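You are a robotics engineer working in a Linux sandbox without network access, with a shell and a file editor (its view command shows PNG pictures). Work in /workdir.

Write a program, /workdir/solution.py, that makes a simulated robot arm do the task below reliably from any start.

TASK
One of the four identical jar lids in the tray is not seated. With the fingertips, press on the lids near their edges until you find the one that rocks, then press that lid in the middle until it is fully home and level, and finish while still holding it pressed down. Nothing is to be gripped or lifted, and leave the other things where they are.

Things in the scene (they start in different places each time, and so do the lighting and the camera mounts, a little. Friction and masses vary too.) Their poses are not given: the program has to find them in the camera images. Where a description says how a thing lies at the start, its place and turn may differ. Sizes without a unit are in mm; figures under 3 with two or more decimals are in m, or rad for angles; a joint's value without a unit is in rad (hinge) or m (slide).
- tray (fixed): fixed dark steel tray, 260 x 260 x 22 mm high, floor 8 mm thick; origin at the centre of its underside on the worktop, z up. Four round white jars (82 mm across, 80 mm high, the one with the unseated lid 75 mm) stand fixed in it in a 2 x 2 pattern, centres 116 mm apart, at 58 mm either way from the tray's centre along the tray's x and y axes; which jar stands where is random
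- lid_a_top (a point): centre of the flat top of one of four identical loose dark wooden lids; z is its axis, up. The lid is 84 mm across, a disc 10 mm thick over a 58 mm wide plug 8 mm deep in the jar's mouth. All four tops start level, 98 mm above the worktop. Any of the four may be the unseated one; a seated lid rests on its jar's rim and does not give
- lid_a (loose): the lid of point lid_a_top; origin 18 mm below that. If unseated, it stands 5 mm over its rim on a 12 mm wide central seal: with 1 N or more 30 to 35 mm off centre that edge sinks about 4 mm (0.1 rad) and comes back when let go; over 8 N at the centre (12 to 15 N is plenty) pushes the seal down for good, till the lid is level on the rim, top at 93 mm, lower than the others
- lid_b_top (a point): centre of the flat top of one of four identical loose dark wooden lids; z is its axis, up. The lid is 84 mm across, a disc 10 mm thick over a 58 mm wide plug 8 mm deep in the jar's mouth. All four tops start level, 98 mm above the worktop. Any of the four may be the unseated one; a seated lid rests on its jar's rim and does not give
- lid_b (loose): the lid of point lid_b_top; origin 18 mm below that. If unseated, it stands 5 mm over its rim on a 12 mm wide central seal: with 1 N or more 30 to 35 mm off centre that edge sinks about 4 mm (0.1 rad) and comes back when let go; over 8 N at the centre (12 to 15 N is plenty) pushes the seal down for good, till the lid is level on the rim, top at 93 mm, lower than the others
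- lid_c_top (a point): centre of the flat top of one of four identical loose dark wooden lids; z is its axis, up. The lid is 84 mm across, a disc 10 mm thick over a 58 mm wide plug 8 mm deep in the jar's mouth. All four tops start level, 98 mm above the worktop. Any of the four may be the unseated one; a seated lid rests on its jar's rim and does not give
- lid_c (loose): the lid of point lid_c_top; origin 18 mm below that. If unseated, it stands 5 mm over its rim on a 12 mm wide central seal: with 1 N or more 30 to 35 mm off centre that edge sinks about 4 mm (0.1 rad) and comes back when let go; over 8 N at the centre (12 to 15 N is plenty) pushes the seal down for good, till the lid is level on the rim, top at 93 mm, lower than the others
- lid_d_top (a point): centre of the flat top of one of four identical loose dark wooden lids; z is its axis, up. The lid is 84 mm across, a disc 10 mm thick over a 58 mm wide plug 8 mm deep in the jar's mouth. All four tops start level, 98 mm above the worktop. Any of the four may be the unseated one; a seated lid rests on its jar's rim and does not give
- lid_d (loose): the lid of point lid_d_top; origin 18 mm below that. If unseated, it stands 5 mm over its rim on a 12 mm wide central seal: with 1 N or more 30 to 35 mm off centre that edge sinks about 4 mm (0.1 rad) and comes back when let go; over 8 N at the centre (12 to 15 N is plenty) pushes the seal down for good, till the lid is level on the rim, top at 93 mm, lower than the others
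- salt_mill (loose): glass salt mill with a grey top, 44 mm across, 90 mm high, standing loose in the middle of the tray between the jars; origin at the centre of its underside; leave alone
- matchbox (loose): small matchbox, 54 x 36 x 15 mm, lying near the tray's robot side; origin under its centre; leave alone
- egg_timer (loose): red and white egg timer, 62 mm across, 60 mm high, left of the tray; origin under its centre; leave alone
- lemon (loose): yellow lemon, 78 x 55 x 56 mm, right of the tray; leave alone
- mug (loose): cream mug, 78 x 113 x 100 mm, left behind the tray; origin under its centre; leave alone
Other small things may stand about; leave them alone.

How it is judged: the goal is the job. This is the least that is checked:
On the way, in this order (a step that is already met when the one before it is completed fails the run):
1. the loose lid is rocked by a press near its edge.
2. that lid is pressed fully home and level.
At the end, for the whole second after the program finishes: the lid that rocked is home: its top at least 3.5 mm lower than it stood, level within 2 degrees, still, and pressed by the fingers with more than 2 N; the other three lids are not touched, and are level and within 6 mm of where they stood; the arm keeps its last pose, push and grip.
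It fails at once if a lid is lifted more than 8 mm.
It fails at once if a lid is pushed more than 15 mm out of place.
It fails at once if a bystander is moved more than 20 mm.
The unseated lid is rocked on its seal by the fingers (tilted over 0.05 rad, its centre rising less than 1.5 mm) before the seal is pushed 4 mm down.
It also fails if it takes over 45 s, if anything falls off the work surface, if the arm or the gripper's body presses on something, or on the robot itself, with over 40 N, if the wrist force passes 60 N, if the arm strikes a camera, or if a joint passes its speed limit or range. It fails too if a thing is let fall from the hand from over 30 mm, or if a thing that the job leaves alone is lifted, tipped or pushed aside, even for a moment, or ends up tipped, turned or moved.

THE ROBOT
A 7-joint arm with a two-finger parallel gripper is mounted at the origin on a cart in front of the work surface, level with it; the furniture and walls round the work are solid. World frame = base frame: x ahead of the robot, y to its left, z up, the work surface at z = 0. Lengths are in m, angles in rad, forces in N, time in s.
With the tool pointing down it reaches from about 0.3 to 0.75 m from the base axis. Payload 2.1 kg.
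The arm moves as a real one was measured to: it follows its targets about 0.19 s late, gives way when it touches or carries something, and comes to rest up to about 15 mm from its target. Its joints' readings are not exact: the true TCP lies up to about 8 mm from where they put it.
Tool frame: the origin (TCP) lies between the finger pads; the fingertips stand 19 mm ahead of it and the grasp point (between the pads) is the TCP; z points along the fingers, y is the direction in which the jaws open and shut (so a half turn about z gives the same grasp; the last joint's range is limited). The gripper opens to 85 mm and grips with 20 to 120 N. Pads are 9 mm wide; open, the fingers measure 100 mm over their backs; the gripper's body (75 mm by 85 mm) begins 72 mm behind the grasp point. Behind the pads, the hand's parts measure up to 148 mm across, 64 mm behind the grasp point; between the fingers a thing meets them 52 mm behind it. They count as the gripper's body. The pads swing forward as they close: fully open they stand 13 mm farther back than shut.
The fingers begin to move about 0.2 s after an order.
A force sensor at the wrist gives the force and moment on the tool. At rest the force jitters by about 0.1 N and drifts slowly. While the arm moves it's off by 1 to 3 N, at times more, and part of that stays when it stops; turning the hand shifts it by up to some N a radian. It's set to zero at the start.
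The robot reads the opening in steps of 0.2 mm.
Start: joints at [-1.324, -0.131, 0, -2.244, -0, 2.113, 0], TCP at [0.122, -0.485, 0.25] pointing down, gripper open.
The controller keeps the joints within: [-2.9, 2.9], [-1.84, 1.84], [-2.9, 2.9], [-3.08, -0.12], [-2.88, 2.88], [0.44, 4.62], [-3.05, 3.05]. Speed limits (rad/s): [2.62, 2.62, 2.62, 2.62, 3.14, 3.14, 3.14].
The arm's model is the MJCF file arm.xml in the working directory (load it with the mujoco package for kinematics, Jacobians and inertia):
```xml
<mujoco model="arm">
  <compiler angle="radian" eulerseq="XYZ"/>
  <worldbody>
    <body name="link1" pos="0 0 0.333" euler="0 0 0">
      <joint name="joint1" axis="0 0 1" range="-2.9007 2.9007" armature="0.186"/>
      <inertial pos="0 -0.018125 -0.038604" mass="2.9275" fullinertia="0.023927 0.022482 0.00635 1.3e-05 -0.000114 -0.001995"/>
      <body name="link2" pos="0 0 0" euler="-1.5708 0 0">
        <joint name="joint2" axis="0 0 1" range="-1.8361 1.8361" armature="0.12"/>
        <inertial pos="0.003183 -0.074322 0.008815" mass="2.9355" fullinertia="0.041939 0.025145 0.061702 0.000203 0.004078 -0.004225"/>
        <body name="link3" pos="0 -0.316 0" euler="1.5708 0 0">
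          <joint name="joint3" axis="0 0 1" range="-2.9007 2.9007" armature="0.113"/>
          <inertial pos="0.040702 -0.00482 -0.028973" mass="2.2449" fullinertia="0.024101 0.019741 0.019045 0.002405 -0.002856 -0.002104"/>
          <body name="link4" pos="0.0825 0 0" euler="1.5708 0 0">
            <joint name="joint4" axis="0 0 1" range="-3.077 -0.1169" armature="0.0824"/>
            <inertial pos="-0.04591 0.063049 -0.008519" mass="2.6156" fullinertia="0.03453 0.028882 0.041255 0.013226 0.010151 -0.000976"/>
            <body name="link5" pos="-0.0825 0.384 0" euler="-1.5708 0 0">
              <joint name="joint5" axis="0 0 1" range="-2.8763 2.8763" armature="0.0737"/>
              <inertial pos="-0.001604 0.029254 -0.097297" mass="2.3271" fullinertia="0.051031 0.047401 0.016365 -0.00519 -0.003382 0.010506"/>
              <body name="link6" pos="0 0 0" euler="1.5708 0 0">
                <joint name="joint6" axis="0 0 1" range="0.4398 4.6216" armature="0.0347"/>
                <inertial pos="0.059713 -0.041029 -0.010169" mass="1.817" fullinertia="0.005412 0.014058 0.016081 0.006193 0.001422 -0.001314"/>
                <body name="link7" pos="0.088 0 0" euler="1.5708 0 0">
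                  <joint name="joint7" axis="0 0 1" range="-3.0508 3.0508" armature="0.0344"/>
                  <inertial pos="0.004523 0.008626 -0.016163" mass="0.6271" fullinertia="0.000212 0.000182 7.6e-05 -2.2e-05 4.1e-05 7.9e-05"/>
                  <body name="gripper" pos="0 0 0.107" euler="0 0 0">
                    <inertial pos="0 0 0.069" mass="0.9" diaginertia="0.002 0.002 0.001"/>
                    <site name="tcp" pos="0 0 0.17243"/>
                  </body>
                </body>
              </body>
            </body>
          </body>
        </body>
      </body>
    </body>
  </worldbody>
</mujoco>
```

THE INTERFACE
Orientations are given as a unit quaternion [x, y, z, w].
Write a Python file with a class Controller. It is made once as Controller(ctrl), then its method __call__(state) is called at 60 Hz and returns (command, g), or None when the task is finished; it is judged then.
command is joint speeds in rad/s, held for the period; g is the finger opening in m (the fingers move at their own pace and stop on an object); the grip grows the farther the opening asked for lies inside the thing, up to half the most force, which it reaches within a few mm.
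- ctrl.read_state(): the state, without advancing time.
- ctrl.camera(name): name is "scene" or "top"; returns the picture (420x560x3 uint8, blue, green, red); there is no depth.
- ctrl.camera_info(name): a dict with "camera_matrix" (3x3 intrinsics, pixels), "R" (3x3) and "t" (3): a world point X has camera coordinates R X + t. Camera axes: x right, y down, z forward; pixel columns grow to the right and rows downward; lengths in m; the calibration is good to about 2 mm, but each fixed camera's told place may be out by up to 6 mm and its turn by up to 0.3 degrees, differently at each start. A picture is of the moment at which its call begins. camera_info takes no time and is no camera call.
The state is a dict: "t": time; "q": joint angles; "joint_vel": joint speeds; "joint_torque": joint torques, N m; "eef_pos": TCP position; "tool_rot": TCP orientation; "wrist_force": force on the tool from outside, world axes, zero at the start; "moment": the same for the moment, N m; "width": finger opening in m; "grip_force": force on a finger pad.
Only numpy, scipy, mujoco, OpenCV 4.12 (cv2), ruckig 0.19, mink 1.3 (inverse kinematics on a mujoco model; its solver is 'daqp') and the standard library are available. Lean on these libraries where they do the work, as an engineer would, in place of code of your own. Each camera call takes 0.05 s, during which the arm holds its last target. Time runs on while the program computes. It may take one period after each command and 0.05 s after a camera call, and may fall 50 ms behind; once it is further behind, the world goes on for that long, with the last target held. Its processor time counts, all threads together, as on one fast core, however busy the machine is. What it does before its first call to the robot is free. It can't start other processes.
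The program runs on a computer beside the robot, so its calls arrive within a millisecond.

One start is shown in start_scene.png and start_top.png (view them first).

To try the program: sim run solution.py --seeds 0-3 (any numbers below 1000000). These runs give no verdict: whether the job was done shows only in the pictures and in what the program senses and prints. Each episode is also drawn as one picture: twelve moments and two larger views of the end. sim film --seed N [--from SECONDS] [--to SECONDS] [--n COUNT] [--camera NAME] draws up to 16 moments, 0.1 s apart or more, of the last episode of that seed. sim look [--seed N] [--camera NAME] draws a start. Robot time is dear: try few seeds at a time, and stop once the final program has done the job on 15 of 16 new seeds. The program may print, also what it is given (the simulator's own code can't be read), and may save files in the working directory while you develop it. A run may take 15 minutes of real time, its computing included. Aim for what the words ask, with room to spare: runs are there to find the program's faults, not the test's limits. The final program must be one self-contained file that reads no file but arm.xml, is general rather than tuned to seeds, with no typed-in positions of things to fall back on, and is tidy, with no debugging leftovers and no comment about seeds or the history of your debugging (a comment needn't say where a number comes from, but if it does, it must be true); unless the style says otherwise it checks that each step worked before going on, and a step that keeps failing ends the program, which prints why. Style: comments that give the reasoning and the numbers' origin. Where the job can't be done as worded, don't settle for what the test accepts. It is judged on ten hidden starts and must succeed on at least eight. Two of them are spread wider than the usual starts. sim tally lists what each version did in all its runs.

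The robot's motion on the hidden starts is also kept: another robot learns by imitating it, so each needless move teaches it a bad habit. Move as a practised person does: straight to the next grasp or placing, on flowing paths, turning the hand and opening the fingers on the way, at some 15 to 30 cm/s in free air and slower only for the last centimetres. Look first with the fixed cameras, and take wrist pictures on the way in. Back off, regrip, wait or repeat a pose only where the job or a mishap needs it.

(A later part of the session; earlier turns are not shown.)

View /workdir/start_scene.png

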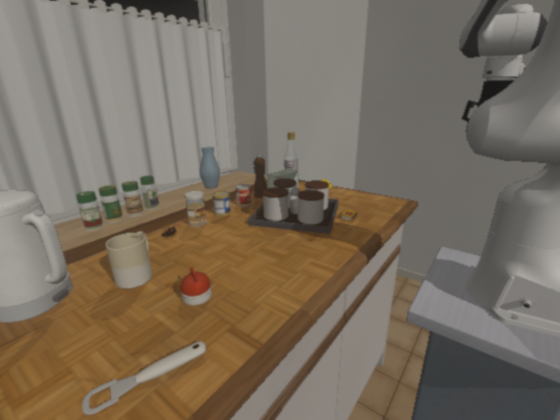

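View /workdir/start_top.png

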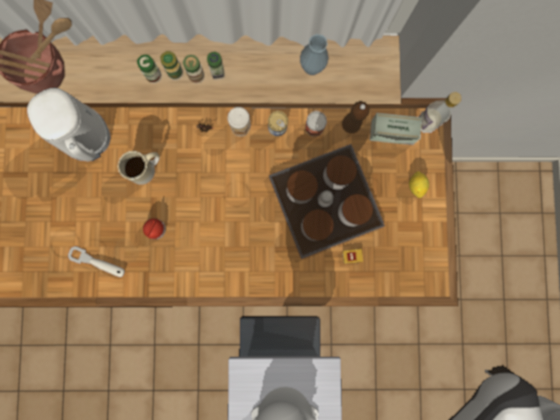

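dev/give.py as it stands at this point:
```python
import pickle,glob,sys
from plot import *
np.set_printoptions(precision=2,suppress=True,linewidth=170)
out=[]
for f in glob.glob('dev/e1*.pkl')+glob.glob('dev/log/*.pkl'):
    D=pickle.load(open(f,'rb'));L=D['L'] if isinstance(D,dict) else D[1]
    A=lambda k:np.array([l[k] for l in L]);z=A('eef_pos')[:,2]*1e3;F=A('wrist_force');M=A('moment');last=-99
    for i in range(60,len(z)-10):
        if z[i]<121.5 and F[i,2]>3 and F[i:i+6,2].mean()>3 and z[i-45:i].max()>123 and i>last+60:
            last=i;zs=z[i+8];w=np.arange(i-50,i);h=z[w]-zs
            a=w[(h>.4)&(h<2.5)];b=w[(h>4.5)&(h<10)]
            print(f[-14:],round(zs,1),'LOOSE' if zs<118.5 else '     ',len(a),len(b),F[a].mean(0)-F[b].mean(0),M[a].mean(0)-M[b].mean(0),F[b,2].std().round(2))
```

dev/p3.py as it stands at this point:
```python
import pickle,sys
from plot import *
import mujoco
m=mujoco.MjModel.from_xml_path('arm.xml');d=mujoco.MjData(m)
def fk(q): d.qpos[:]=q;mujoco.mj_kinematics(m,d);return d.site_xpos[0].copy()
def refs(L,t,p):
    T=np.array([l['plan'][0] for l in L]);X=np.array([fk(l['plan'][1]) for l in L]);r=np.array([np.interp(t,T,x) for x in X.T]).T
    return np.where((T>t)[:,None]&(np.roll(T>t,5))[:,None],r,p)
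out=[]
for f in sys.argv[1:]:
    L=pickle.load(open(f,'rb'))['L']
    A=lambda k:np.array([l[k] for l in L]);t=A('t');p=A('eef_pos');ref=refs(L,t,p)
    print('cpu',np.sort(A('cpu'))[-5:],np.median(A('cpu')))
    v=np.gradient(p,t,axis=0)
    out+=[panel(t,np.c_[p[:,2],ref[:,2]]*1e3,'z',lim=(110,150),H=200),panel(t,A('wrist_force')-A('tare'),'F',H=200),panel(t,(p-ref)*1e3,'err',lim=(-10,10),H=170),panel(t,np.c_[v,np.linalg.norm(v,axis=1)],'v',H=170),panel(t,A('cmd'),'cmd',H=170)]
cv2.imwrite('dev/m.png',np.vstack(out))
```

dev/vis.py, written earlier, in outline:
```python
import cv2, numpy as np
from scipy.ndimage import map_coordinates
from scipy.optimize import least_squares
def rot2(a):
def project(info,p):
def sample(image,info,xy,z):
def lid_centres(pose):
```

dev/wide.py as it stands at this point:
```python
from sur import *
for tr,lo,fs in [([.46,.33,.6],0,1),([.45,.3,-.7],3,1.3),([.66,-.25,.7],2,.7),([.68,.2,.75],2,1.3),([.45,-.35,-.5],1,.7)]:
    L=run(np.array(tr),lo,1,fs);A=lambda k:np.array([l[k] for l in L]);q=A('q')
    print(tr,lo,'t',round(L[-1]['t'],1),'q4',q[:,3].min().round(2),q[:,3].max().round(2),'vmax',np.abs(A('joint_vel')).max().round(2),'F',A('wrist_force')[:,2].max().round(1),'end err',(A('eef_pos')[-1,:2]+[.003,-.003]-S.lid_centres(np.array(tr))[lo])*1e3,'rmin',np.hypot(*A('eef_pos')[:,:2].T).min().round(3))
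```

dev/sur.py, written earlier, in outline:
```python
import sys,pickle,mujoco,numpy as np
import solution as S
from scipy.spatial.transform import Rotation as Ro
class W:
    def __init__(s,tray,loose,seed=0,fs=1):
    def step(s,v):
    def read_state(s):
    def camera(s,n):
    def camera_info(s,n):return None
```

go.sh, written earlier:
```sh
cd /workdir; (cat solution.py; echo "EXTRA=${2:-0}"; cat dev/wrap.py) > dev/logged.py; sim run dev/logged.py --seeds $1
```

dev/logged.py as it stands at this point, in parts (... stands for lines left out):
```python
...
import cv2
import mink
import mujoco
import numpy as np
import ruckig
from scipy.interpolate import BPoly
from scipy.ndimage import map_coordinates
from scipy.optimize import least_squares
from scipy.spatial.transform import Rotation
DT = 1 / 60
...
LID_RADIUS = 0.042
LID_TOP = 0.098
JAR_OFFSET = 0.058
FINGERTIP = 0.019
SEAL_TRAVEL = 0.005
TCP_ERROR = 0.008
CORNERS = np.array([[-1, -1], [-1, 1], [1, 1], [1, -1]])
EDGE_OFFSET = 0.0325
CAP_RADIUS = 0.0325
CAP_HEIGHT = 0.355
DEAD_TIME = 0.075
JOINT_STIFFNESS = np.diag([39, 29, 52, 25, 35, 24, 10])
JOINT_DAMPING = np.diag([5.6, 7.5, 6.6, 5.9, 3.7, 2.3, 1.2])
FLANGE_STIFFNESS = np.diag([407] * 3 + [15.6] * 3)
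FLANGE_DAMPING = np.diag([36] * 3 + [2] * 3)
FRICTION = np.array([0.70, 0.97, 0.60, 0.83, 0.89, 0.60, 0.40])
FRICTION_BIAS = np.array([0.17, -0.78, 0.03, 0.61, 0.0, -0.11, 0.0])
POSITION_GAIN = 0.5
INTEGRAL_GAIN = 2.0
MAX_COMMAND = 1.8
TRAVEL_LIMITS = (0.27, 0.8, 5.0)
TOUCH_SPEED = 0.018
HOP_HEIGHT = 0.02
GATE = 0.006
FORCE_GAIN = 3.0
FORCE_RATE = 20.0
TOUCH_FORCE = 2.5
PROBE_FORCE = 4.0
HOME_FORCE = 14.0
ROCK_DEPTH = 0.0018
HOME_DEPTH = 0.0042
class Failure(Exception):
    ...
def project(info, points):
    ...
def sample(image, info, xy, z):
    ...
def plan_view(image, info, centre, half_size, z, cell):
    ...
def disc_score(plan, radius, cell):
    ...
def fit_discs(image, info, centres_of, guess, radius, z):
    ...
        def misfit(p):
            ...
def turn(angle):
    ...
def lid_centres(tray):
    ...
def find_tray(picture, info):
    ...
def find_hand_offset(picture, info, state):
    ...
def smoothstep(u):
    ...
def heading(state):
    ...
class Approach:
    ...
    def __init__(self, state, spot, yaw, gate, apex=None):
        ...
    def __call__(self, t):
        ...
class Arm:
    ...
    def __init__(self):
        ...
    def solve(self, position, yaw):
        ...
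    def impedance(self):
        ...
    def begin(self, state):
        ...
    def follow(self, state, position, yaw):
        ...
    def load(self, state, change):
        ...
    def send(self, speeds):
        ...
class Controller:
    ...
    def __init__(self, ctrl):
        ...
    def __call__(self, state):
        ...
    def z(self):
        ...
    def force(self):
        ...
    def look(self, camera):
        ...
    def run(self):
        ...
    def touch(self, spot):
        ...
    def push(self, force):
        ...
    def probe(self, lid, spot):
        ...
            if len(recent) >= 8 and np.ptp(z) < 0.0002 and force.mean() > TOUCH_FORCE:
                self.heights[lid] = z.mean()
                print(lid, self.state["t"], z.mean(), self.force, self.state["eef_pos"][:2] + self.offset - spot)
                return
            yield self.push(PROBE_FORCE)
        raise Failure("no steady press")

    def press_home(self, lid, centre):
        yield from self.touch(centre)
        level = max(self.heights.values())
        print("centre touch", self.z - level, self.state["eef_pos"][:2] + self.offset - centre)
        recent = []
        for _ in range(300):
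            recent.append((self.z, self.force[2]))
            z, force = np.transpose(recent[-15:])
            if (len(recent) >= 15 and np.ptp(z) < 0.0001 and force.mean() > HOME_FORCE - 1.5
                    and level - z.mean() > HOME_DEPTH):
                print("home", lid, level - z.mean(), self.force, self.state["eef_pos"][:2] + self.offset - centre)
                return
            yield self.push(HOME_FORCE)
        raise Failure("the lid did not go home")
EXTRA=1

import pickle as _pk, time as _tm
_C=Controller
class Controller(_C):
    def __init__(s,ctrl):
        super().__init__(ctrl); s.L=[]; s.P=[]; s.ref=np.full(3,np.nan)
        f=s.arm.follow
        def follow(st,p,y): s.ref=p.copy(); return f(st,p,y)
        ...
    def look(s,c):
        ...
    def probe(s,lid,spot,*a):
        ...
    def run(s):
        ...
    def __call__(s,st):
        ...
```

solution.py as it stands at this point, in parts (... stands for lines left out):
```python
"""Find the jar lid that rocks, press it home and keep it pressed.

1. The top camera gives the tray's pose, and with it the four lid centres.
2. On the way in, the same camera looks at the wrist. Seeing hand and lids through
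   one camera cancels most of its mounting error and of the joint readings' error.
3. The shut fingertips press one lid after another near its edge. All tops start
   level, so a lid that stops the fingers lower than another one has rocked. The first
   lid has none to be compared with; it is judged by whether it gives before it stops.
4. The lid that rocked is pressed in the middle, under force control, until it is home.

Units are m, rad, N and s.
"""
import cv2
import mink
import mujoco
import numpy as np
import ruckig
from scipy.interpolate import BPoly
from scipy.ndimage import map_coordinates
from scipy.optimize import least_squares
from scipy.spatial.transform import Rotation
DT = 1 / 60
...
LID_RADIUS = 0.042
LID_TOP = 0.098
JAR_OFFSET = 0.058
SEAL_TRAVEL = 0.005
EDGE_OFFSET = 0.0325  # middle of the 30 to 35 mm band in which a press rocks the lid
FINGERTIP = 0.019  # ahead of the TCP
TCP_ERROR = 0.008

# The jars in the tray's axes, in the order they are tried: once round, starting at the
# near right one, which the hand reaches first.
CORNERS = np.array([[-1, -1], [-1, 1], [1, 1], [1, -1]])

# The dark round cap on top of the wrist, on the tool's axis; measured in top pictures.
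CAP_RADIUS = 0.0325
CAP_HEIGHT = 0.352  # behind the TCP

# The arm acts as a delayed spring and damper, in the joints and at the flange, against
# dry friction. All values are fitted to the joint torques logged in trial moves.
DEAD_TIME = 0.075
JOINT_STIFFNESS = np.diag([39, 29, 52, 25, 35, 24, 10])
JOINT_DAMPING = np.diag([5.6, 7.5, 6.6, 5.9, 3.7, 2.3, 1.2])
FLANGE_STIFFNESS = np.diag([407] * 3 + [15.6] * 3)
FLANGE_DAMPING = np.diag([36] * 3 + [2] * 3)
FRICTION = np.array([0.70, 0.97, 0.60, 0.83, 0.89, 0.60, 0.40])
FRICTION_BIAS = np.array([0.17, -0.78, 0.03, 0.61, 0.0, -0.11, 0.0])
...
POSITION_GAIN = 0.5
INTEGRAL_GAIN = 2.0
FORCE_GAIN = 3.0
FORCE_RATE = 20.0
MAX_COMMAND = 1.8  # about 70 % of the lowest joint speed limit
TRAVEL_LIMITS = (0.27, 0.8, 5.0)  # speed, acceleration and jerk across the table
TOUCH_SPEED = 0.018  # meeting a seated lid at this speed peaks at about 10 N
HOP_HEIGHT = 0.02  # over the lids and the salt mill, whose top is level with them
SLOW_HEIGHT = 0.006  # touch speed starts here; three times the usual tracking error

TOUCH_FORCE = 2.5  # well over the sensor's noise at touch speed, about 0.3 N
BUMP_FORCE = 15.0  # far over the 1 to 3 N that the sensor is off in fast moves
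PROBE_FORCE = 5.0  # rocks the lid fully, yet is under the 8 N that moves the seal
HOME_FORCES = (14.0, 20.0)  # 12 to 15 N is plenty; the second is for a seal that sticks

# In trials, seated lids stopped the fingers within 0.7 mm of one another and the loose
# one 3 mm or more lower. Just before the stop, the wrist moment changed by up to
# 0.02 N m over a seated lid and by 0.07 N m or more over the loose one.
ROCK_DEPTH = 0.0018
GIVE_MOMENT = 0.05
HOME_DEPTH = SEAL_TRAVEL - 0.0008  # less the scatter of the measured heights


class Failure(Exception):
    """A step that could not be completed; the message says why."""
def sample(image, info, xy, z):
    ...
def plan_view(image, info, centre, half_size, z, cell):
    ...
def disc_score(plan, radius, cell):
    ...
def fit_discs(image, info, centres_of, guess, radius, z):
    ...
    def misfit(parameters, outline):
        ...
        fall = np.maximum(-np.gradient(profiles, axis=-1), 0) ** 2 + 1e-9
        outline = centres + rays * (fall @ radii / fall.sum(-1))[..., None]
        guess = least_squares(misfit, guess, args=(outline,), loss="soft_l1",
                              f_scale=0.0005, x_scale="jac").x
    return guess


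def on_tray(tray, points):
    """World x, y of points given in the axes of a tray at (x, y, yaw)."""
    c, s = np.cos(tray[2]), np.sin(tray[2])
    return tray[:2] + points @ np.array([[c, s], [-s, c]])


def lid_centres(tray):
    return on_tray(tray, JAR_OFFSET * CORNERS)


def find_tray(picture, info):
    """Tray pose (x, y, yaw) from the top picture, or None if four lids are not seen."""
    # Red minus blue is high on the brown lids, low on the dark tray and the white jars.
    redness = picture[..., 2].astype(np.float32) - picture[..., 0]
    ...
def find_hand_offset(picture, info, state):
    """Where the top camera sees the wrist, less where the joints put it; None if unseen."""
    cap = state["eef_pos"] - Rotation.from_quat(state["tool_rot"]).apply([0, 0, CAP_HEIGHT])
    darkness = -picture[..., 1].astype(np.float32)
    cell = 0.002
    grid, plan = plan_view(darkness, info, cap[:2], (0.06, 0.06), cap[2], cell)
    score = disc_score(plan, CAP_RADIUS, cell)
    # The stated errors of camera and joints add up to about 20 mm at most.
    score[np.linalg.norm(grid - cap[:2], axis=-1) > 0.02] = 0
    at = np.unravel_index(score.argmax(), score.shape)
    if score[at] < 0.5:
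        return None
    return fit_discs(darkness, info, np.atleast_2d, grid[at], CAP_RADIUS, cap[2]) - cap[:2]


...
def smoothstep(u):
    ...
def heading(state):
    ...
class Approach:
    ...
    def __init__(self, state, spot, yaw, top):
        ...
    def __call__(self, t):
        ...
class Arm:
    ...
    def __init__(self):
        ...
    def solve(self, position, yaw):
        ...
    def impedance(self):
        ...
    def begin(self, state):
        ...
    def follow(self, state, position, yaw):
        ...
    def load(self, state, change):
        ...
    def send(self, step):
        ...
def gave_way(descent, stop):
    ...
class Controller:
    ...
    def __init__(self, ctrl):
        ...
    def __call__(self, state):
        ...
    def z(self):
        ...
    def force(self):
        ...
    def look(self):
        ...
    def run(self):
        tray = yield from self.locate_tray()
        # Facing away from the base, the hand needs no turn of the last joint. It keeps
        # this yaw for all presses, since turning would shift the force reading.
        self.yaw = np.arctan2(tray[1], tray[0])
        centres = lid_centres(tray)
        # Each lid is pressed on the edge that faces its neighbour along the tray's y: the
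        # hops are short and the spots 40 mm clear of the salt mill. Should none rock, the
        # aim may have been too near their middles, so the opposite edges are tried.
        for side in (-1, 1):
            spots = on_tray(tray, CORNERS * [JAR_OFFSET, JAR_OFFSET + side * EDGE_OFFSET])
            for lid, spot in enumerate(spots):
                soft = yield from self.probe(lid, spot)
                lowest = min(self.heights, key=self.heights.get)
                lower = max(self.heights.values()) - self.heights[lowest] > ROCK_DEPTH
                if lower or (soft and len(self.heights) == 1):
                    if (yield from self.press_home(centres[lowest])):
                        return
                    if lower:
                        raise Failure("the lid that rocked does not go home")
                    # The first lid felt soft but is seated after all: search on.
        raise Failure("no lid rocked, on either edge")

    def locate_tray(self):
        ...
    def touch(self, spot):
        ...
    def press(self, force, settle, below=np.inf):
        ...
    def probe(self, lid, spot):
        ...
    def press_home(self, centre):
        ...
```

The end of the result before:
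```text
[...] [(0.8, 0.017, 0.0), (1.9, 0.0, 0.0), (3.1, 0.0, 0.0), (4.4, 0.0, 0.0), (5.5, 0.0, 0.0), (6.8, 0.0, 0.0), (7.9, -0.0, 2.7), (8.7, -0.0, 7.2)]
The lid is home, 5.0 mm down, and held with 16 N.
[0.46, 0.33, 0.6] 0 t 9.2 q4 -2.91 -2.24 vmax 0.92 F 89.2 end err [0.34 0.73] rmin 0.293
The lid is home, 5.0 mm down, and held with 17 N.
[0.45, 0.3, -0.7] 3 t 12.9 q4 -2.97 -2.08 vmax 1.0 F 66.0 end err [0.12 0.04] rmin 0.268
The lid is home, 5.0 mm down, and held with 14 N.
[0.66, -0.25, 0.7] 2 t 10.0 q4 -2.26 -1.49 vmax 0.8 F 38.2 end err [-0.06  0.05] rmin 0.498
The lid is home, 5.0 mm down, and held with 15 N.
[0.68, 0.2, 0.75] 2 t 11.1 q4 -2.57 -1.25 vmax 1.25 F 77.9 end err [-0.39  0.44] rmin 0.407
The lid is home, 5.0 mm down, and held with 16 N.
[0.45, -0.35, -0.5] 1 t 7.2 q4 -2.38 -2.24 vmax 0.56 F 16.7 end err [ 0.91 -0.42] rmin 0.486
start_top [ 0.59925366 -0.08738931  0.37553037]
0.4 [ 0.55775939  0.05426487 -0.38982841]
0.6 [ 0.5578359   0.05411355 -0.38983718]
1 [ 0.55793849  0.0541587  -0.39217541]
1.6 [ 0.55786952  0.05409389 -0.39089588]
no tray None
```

```bash
cd /workdir; mv dev/log/* dev/old; bash dev/go.sh 1; bash dev/go.sh 8-10; python dev/give.py | tail -n +9; python dev/p3.py dev/log/496_180.pkl $(ls dev/log/*.pkl | tail -1)
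```

View /workdir/dev/m.png

```text
seed 1: ran (8.27 s)
  peaks (forces smoothed over 0.04 s; joint_speed as a share of its limit): {'wrist_N': 14.9, 'joint_speed': 0.31}
  printed:
    0 soft 115.49 [-2.   0.4  4.4] aim [0.6 1.4]
    The lid is home, 5.2 mm down, and held with 15 N.
    /workdir/dev/log/496_180.pkl [0.496 0.18  0.359] offset [-3.8  2.9] end offset [-3.9  2.9]
seed 1 drawn, picture: /workdir/pics/film_21_1.png
1 run
seed 8: ran (12.03 s, 0.05 s of it while the program computed)
  peaks (forces smoothed over 0.04 s; joint_speed as a share of its limit): {'wrist_N': 14.36, 'joint_speed': 0.39}
  printed:
    0 hard 120.01 [-1.4 -0.5  4.9] aim [0.4 1.1]
    1 hard 120.05 [-1.2 -0.4  4.8] aim [0.1 0.8]
    2 soft 117.62 [-0.8 -1.7  4.5] aim [ 0.9 -1. ]
    The lid is home, 5.5 mm down, and held with 14 N.
    /workdir/dev/log/574_153.pkl [0.574 0.153 0.228] offset [-1.3 -5.2] end offset [ 0.3 -4.8]
seed 9: ran (11.84 s, 0.06 s of it while the program computed)
  peaks (forces smoothed over 0.04 s; joint_speed as a share of its limit): {'wrist_N': 14.06, 'joint_speed': 0.39}
  printed:
    0 hard 120.09 [-2.4 -0.2  4.9] aim [0.4 0.6]
    1 hard 120.07 [-2.3  0.1  5. ] aim [0.7 0.8]
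    2 soft 117.4 [-1.  -1.6  5.7] aim [ 1.2 -1.7]
    The lid is home, 5.4 mm down, and held with 14 N.
    /workdir/dev/log/614_21.pkl [0.614 0.021 0.22 ] offset [ 4.9 -0.7] end offset [ 6.8 -0.3]
seed 10: ran (7.7 s)
  peaks (forces smoothed over 0.04 s; joint_speed as a share of its limit): {'wrist_N': 14.92, 'joint_speed': 0.25}
  printed:
    0 soft 115.78 [-1.8  0.3  5.1] aim [ 0.5 -0.1]
    The lid is home, 5.3 mm down, and held with 15 N.
    /workdir/dev/log/549_-63.pkl [ 0.549 -0.063 -0.282] offset [-0.8 -1. ] end offset [-1.1 -0.9]
seed 8 drawn, picture: /workdir/pics/film_24_8.png
seed 9 drawn, picture: /workdir/pics/film_24_9.png
seed 10 drawn, picture: /workdir/pics/film_24_10.png
3 run
og/549_-63.pkl 115.8 LOOSE 8 20 [0.3  0.44 0.73] [ 0.17 -0.01  0.  ] 0.15
og/549_-63.pkl 119.6       6 21 [ 0.16 -0.41  0.04] [-0.01 -0.   -0.  ] 0.19
log/614_21.pkl 120.1       5 27 [ 0.13 -0.14 -0.16] [ 0.   -0.01 -0.  ] 0.24
log/614_21.pkl 120.1       6 19 [-0.05 -0.34  0.02] [-0.01  0.   -0.  ] 0.22
log/614_21.pkl 117.4 LOOSE 18 16 [ 0.18 -1.59  1.76] [-0.56 -0.02  0.01] 0.23
log/614_21.pkl 120.5       6 17 [ 0.03 -0.08  0.02] [ 0.   -0.01  0.  ] 0.39
og/496_180.pkl 115.5 LOOSE 8 19 [-0.11  0.03  0.57] [ 0.11  0.05 -0.01] 0.17
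og/496_180.pkl 119.6       6 21 [-0.08  0.05  0.14] [-0.01  0.   -0.  ] 0.31
og/574_153.pkl 120.0       7 18 [-0.27  0.33 -0.09] [-0.01  0.    0.01] 0.15
og/574_153.pkl 120.1       6 17 [ 0.21 -0.12  0.17] [-0.    0.    0.01] 0.22
og/574_153.pkl 117.6 LOOSE 14 17 [ 0.1  -1.47  1.13] [-0.39 -0.01  0.01] 0.24
og/574_153.pkl 120.5       6 15 [ 0.1  -0.19  0.44] [ 0.   -0.01 -0.  ] 0.29
cpu [0.00462953 0.00497555 0.00533751 0.02272212 0.06078518] 0.0008535895000000293
cpu [0.00386396 0.00388507 0.00392467 0.02111185 0.0771932 ] 0.0
```

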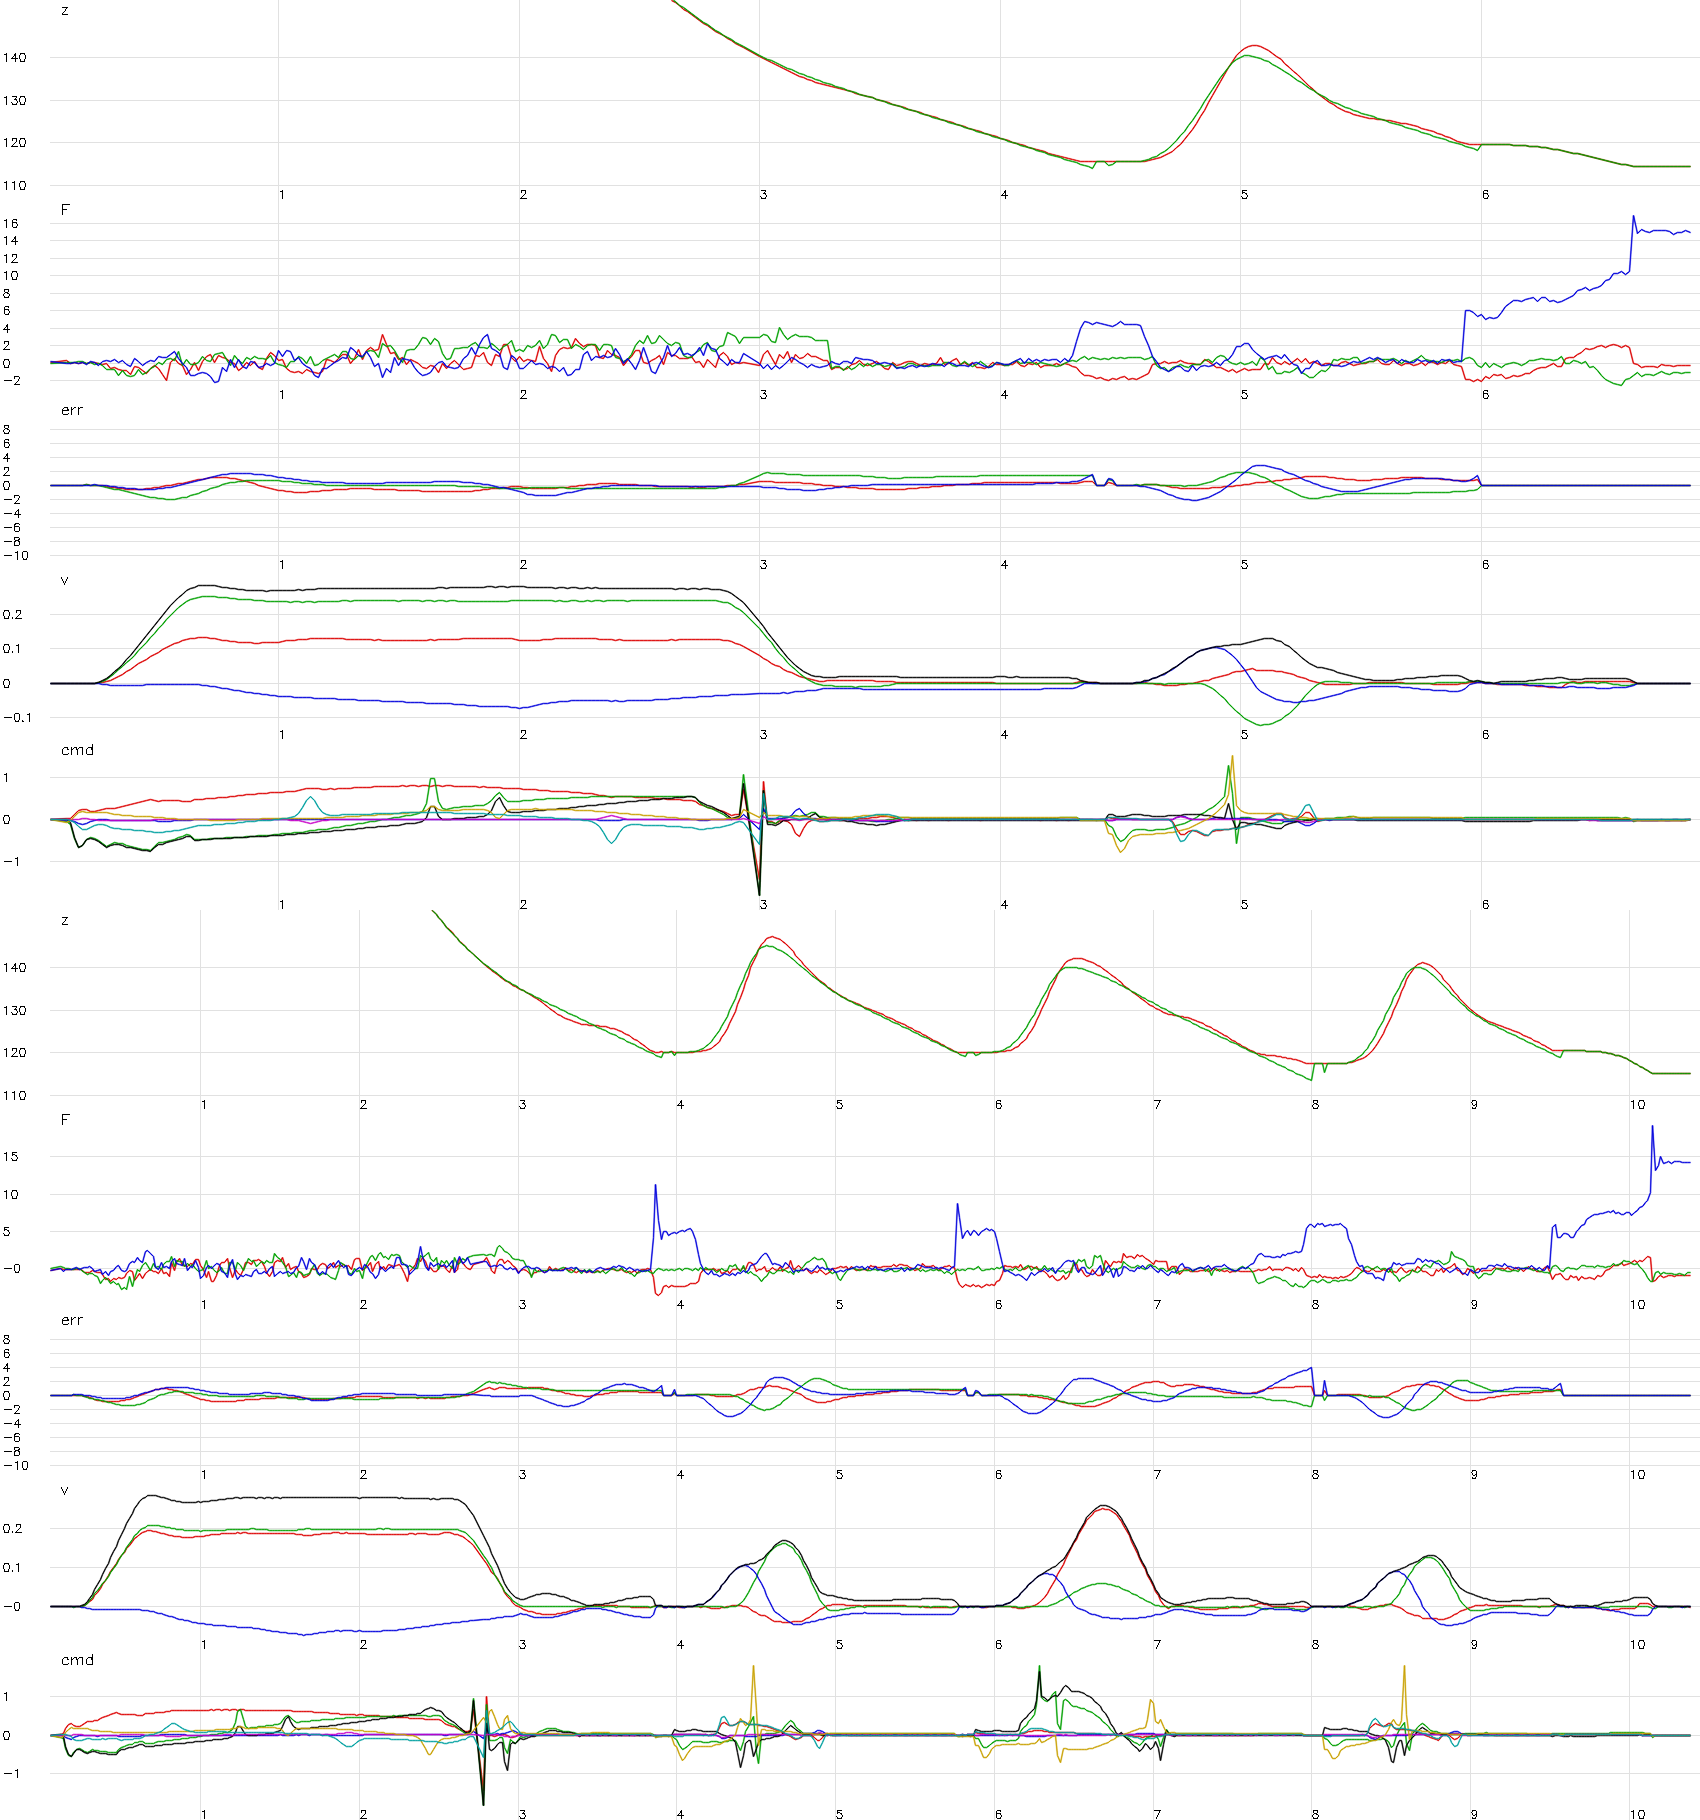

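```bash
cd /workdir; (cat solution.py; cat <<'E'
_C=Controller
class Controller(_C):
    def press_home(s,centre):
        s.heights[9]=0.1203
        h=[]
        for d in ([1,0],[0,1],[-1,0],[0,-1]):
            spot=centre+0.026*np.array(d)
            yield from s.touch(spot); z=yield from s.press(4.0,0.2)
            h.append((z,(s.state['eef_pos'][:2]+s.offset-centre)@d))
        yield from s.touch(centre); z0=s.z
        sink=(z0-np.array(h)[:,0])*1e3; r=np.array(h)[:,1]*1e3
        print('sink',sink.round(2),'r',r.round(1),'offset',(s.offset*1e3).round(1),'centre',centre.round(3),'z0',round(z0*1e3,2))
        print('bias',[round(((sink[i]-sink[i+2])/0.125-(r[i]-r[i+2]))/2,1) for i in (0,1)])
        return True
E
) > dev/bias.py; sim run dev/bias.py --seeds 1 | grep -E "sink|bias|Stop";sim run dev/bias.py --seeds 10 | grep -E "sink|bias|Stop"; sim run dev/bias.py --seeds 4-5| grep -E "sink|bias|Stop"
```

```text
    sink [2.06 3.38 3.66 2.17] r [28.6 28.3 26.6 28.7] offset [-3.8  2.8] centre [0.462 0.105] z0 119.63
    bias [np.float64(-7.4), np.float64(5.0)]
    sink [2.31 3.46 3.51 1.97] r [28.3 26.9 26.7 28.8] offset [-0.8 -1. ] centre [ 0.478 -0.103] z0 119.72
    bias [np.float64(-5.6), np.float64(6.9)]
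    sink [2.09 3.08 3.52 2.5 ] r [28.4 27.5 25.9 28.7] offset [-6.4  1.1] centre [ 0.546 -0.024] z0 120.02
    bias [np.float64(-6.9), np.float64(2.9)]
    sink [2.11 3.16 3.47 2.42] r [28.2 28.3 26.9 28.6] offset [-1.8 -2.3] centre [0.563 0.111] z0 120.05
    bias [np.float64(-6.1), np.float64(3.1)]
```

```bash
cd /workdir; python - <<'E'
s=open('solution.py').read()
def rep(a,b):
    global s
    assert s.count(a)==1,a
    s=s.replace(a,b)
rep('''CAP_HEIGHT = 0.352  # behind the TCP
''','''CAP_HEIGHT = 0.352  # behind the TCP
# The fingertips land this far, in tool axes, from where the cap and the joint readings
# put them. Calibrated by pressing loose lids on four sides and comparing how far they sank.
TIP_SHIFT = np.array([-0.005, -0.0045, 0.0])
''')
rep('''    """Where the top camera sees the wrist, less where the joints put it; None if unseen."""
    cap = state["eef_pos"] - Rotation.from_quat(state["tool_rot"]).apply([0, 0, CAP_HEIGHT])
''','''    """The fingertips' x, y by the top camera, less that by the joints; None if not seen."""
    tool = Rotation.from_quat(state["tool_rot"])
    cap = state["eef_pos"] - tool.apply([0, 0, CAP_HEIGHT])
''')
rep('''    return fit_discs(darkness, info, np.atleast_2d, grid[at], CAP_RADIUS, cap[2]) - cap[:2]
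''','''    seen = fit_discs(darkness, info, np.atleast_2d, grid[at], CAP_RADIUS, cap[2])
    return seen - cap[:2] + tool.apply(TIP_SHIFT)[:2]
''')
rep('''                if lower or (soft and len(self.heights) == 1):
                    if (yield from self.press_home(centres[lowest])):
                        return
                    if lower:
                        raise Failure("the lid that rocked does not go home")
                    # The first lid felt soft but is seated after all: search on.
''','''                if lower or soft:
                    if (yield from self.press_home(centres[lowest if lower else lid])):
                        return
                    if lower:
                        raise Failure("the lid that rocked does not go home")
                    # This lid only felt soft, and is seated after all: search on.
''')
rep('''3. The shut fingertips press one lid after another near its edge. All tops start
   level, so a lid that stops the fingers lower than another one has rocked. The first
   lid has none to be compared with; it is judged by whether it gives before it stops.
''','''3. The shut fingertips press one lid after another near its edge. A lid has rocked if
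   it is felt to give before it stops them or, as all tops start level, if it stops
   them lower than another lid does.
''')
rep("# one 3 mm or more lower.","# one 2.4 mm or more lower.")
rep("ROCK_DEPTH = 0.0018","ROCK_DEPTH = 0.0016")
rep('''# In trials, seated lids stopped the fingers within 0.7 mm of one another and the loose
# one 2.4 mm or more lower. Just before the stop, the wrist moment changed by up to
# 0.02 N m over a seated lid and by 0.07 N m or more over the loose one.''','''# In trials, seated lids stopped the fingers within 0.7 mm of one another and the loose
# one 2.4 mm or more lower. Just before the stop, the wrist moment changed by up to
# 0.02 N m over a seated lid and by 0.07 N m or more over the loose one.''')
open('solution.py','w').write(s)
b=open('dev/bias.py').read()
open('dev/bias.py','w').write(s+b[b.index('_C=Controller'):])
E
sim run dev/bias.py --seeds 8 | grep -E "sink|bias|Stop"; sim run dev/bias.py --seeds 3 | grep -E "sink|bias|Stop"; mv dev/log/* dev/old;  bash dev/go.sh 11-14
cat > dev/p6.py <<'E'
import pickle,sys,glob
from vis import *
rows=[]
for f in sys.argv[1:]:
    D=pickle.load(open(f,'rb'));sc=[p for p in D['P'] if p[0]=='scene'];si=sc[0][2][1]
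    c=project(si,np.r_[D['tray'][:2],0.09]).astype(int)
    cr=lambda im:cv2.resize(im[c[1]-35:c[1]+35,c[0]-50:c[0]+50],None,fx=6,fy=6,interpolation=cv2.INTER_CUBIC)
    a,b=cr(sc[0][2][0]),cr(sc[-1][2][0]);S=cv2.convertScaleAbs
    rows.append(np.hstack([S(a,alpha=1.6),S(b,alpha=1.6),S(cv2.absdiff(a,b),alpha=4)]))
cv2.imwrite('dev/m.png',np.vstack(rows))
E
python dev/p6.py dev/log/*.pkl
```

View /workdir/dev/m.png

```text
    sink [2.99 2.87 2.79 2.9 ] r [27.8 28.  27.  27.6] offset [-7.1 -1.8] centre [0.617 0.223] z0 120.68
    bias [np.float64(0.4), np.float64(-0.3)]
    sink [2.95 2.79 3.01 3.03] r [28.2 28.2 27.4 28.2] offset [-5.3 -1.2] centre [ 0.623 -0.009] z0 120.47
    bias [np.float64(-0.6), np.float64(-1.0)]
seed 11: ran (7.92 s)
  peaks (forces smoothed over 0.04 s; joint_speed as a share of its limit): {'wrist_N': 15.13, 'joint_speed': 0.25}
  printed:
    0 soft 116.38 [-1.1  0.3  4.1] aim [1.3 1. ]
    The lid is home, 5.4 mm down, and held with 15 N.
    /workdir/dev/log/585_-3.pkl [ 0.585 -0.003 -0.376] offset [-13.1   0.1] end offset [-12.2   1.4]
seed 12: ran (8.47 s)
  peaks (forces smoothed over 0.04 s; joint_speed as a share of its limit): {'wrist_N': 15.68, 'joint_speed': 0.33}
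  printed:
    0 soft 115.76 [-1.5  1.2  5.3] aim [1.8 1.8]
    The lid is home, 5.2 mm down, and held with 16 N.
    /workdir/dev/log/496_212.pkl [ 0.496  0.212 -0.26 ] offset [-6.6  2.9] end offset [-6.9  2.5]
seed 13: ran (8.1 s)
  peaks (forces smoothed over 0.04 s; joint_speed as a share of its limit): {'wrist_N': 15.41, 'joint_speed': 0.25}
  printed:
    0 soft 116.6 [-0.9  0.4  4.2] aim [1.6 1.2]
    The lid is home, 5.2 mm down, and held with 15 N.
    /workdir/dev/log/610_12.pkl [ 0.61   0.012 -0.192] offset [-3.4  4.5] end offset [-3.5  3.5]
seed 14: ran (9.68 s)
  peaks (forces smoothed over 0.04 s; joint_speed as a share of its limit): {'wrist_N': 15.22, 'joint_speed': 0.27}
  printed:
    0 hard 119.78 [-2.9 -0.3  6.1] aim [0.7 0.6]
    1 soft 115.8 [-1.1 -0.9  5.7] aim [ 1.5 -0.7]
    The lid is home, 5.4 mm down, and held with 15 N.
    /workdir/dev/log/507_46.pkl [0.507 0.046 0.291] offset [-7.6  8.4] end offset [-8.1  7.6]
seed 11 drawn, picture: /workdir/pics/film_34_11.png
seed 12 drawn, picture: /workdir/pics/film_34_12.png
seed 13 drawn, picture: /workdir/pics/film_34_13.png
seed 14 drawn, picture: /workdir/pics/film_34_14.png
4 run
```

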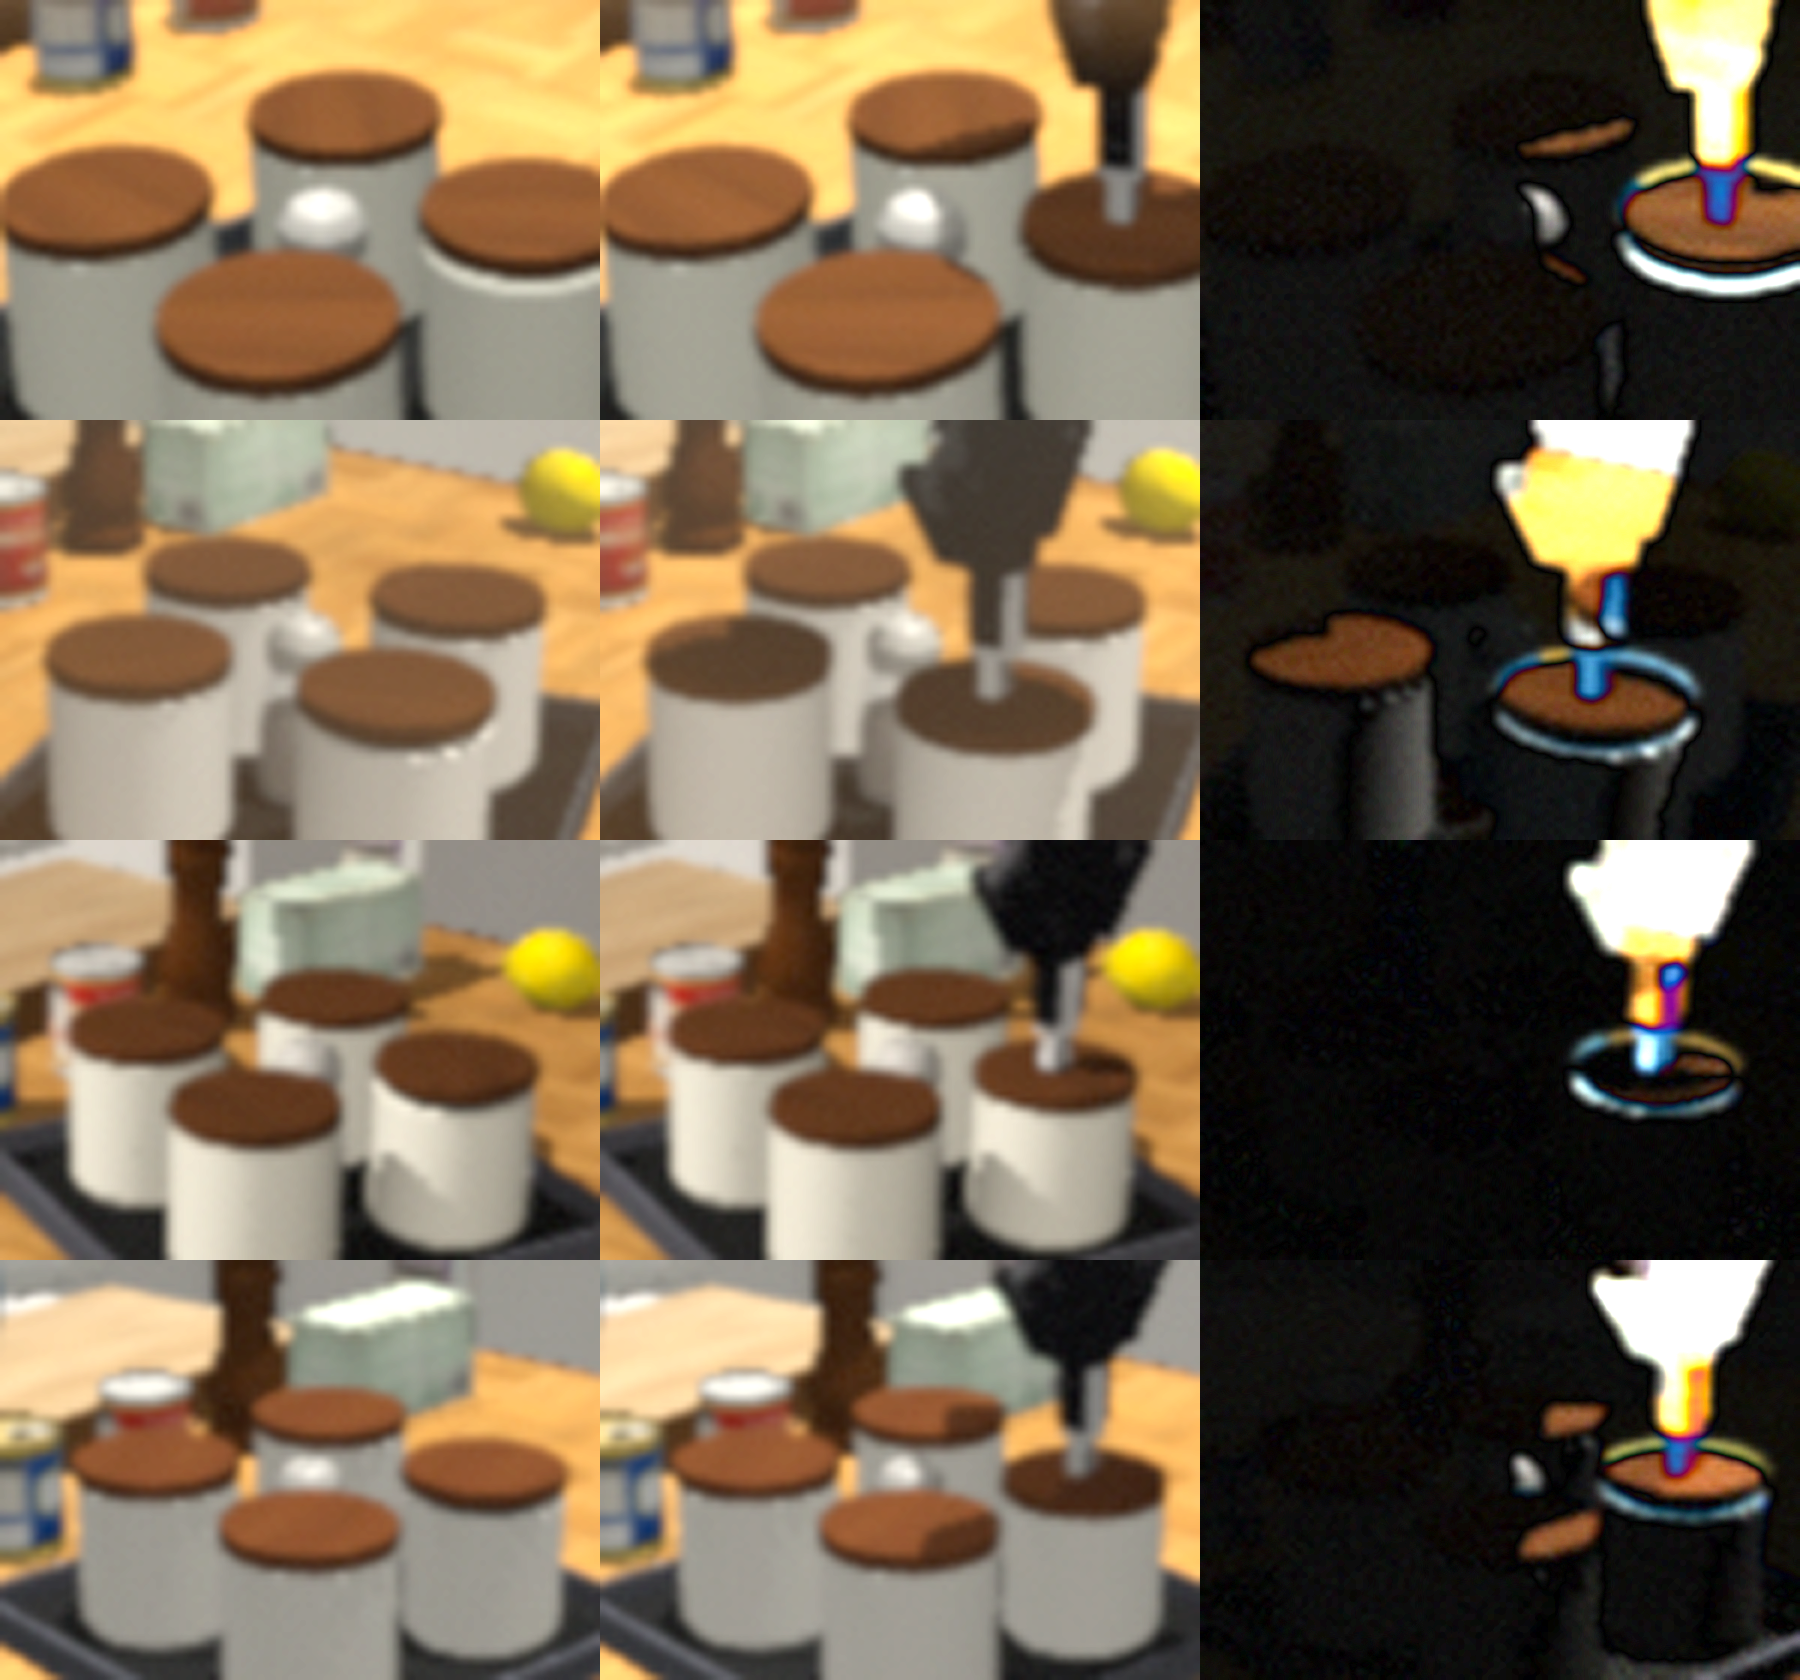

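```bash
cd /workdir; python - <<'E'
s=open('solution.py').read()
def rep(a,b):
    global s
    assert s.count(a)==1,a
    s=s.replace(a,b)
rep('''# The fingertips land this far, in tool axes, from where the cap and the joint readings
# put them. Calibrated by pressing loose lids on four sides and comparing how far they sank.
TIP_SHIFT = np.array([-0.005, -0.0045, 0.0])
''','''# The fingertips land this far (outward, left) from where the cap and the joint readings
# put them. Calibrated by pressing loose lids on four sides and comparing how far they sank.
TIP_SHIFT = np.array([-0.005, 0.0045])
''')
rep('''    """The fingertips' x, y by the top camera, less that by the joints; None if not seen."""
    tool = Rotation.from_quat(state["tool_rot"])
    cap = state["eef_pos"] - tool.apply([0, 0, CAP_HEIGHT])
''','''    """Where the top camera sees the wrist, less where the joints put it; None if unseen."""
    cap = state["eef_pos"] - Rotation.from_quat(state["tool_rot"]).apply([0, 0, CAP_HEIGHT])
''')
rep('''    seen = fit_discs(darkness, info, np.atleast_2d, grid[at], CAP_RADIUS, cap[2])
    return seen - cap[:2] + tool.apply(TIP_SHIFT)[:2]
''','''    return fit_discs(darkness, info, np.atleast_2d, grid[at], CAP_RADIUS, cap[2]) - cap[:2]
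''')
rep('''def on_tray(tray, points):
    """World x, y of points given in the axes of a tray at (x, y, yaw)."""
    c, s = np.cos(tray[2]), np.sin(tray[2])
    return tray[:2] + points @ np.array([[c, s], [-s, c]])


def lid_centres(tray):
    return on_tray(tray, JAR_OFFSET * CORNERS)
''','''def turned(points, yaw):
    """Points (x, y) turned about the vertical."""
    c, s = np.cos(yaw), np.sin(yaw)
    return points @ np.array([[c, s], [-s, c]])


def lid_centres(tray):
    """The four lid centres of a tray at (x, y, yaw)."""
    return tray[:2] + turned(JAR_OFFSET * CORNERS, tray[2])
''')
a=s.index("        centres = lid_centres(tray)\n        # Each");b=s.index('        raise Failure("no lid rocked')
s=s[:a]+'''        centres = lid_centres(tray) - turned(TIP_SHIFT, self.yaw)
        # Each lid is pressed on the edge that faces its neighbour along the tray's y: the
        # hops are short and the spots 40 mm clear of the salt mill. Should none rock, the
        # aim may have been too near their middles, so the opposite edges are tried.
        outward = turned(CORNERS * [0, EDGE_OFFSET], tray[2])
        for spots in (centres - outward, centres + outward):
            for lid, spot in enumerate(spots):
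                soft = yield from self.probe(lid, spot)
                lowest = min(self.heights, key=self.heights.get)
                lower = max(self.heights.values()) - self.heights[lowest] > ROCK_DEPTH
                if lower or soft:
                    loose = lowest if lower else lid
                    if (yield from self.press_home(loose, centres[loose])):
                        return
'''+s[b:]
a=s.index("    def press_home(")
s=s[:a]+'''    def press_home(self, lid, centre):
        """Press a lid home and hold it; returns False if it proves not to have rocked."""
        yield from self.touch(centre)
        level = max(self.z, *self.heights.values())
        rock = level - self.heights[lid]
        if rock <= ROCK_DEPTH:
            return False
        # The middle can only sink by the seal's whole travel when the lid lies on the rim
        # all round, so reaching that depth also shows that the lid is level.
        for force in HOME_FORCES:
            stop = yield from self.press(force, settle=0.25, below=level - HOME_DEPTH)
            if stop is not None:
                print(f"Lid {lid + 1} rocked by {1000 * rock:.1f} mm. It is home, "
                      f"{1000 * (level - stop):.1f} mm down, and held with {self.force[2]:.0f} N.")
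                return True
        raise Failure("the lid that rocked does not go home")
'''
open('solution.py','w').write(s)
E
python dev/wide.py | grep -v "^\[" ; python - <<'E'
# fallback branches on the stand-in: a seated lid that feels soft, no loose lid, wrist unseen
import sys;sys.path.insert(0,'dev')
import sur,numpy as np
S=sur.S;g=S.gave_way;n=[0]
def once(*a): n[0]+=1;return n[0]==1
S.gave_way=once;print(sur.run(np.array([.55,0,.2]),2)[-1]['t']);S.gave_way=g
print(sur.run(np.array([.55,0,.2]),-1)[-1]['t'])
E
sim run solution.py --seeds 1000-1007
```

```text
Lid 1 rocked by 5.0 mm. It is home, 5.0 mm down, and held with 16 N.
Lid 4 rocked by 5.0 mm. It is home, 5.0 mm down, and held with 17 N.
Lid 3 rocked by 5.0 mm. It is home, 5.0 mm down, and held with 14 N.
Lid 3 rocked by 5.0 mm. It is home, 5.0 mm down, and held with 16 N.
Lid 2 rocked by 5.0 mm. It is home, 5.0 mm down, and held with 16 N.
Lid 3 rocked by 5.0 mm. It is home, 5.0 mm down, and held with 16 N.
12.03333335739892
Stopped: no lid rocked, on either edge.
17.05000003409815
seed 1000: ran (13.02 s)
  peaks (forces smoothed over 0.04 s; joint_speed as a share of its limit): {'wrist_N': 15.58, 'joint_speed': 0.35}
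  printed:
    Lid 4 rocked by 3.6 mm. It is home, 5.5 mm down, and held with 15 N.
seed 1001: ran (11.4 s)
  peaks (forces smoothed over 0.04 s; joint_speed as a share of its limit): {'wrist_N': 15.1, 'joint_speed': 0.36}
  printed:
    Lid 3 rocked by 3.6 mm. It is home, 5.4 mm down, and held with 15 N.
seed 1002: ran (13.08 s)
  peaks (forces smoothed over 0.04 s; joint_speed as a share of its limit): {'wrist_N': 15.18, 'joint_speed': 0.34}
  printed:
    Lid 4 rocked by 3.6 mm. It is home, 5.5 mm down, and held with 15 N.
seed 1003: ran (9.6 s)
  peaks (forces smoothed over 0.04 s; joint_speed as a share of its limit): {'wrist_N': 15.75, 'joint_speed': 0.25}
  printed:
    Lid 2 rocked by 3.8 mm. It is home, 5.4 mm down, and held with 16 N.
seed 1004: ran (7.5 s)
  peaks (forces smoothed over 0.04 s; joint_speed as a share of its limit): {'wrist_N': 15.38, 'joint_speed': 0.24}
  printed:
    Lid 1 rocked by 3.5 mm. It is home, 5.3 mm down, and held with 15 N.
seed 1005: ran (11.53 s)
  peaks (forces smoothed over 0.04 s; joint_speed as a share of its limit): {'wrist_N': 14.69, 'joint_speed': 0.36}
  printed:
    Lid 3 rocked by 3.4 mm. It is home, 5.4 mm down, and held with 15 N.
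seed 1006: ran (12.98 s)
  peaks (forces smoothed over 0.04 s; joint_speed as a share of its limit): {'wrist_N': 14.56, 'joint_speed': 0.37}
  printed:
    Lid 4 rocked by 3.5 mm. It is home, 5.5 mm down, and held with 14 N.
seed 1007: ran (13.8 s)
  peaks (forces smoothed over 0.04 s; joint_speed as a share of its limit): {'wrist_N': 15.2, 'joint_speed': 0.32}
  printed:
    Lid 4 rocked by 3.9 mm. It is home, 5.7 mm down, and held with 15 N.
seed 1000 drawn, picture: /workdir/pics/film_42_1000.png
seed 1001 drawn, picture: /workdir/pics/film_42_1001.png
seed 1002 drawn, picture: /workdir/pics/film_42_1002.png
seed 1003 drawn, picture: /workdir/pics/film_42_1003.png
seed 1004 drawn, picture: /workdir/pics/film_42_1004.png
seed 1005 drawn, picture: /workdir/pics/film_42_1005.png
seed 1006 drawn, picture: /workdir/pics/film_42_1006.png
seed 1007 drawn, picture: /workdir/pics/film_42_1007.png
8 run
```

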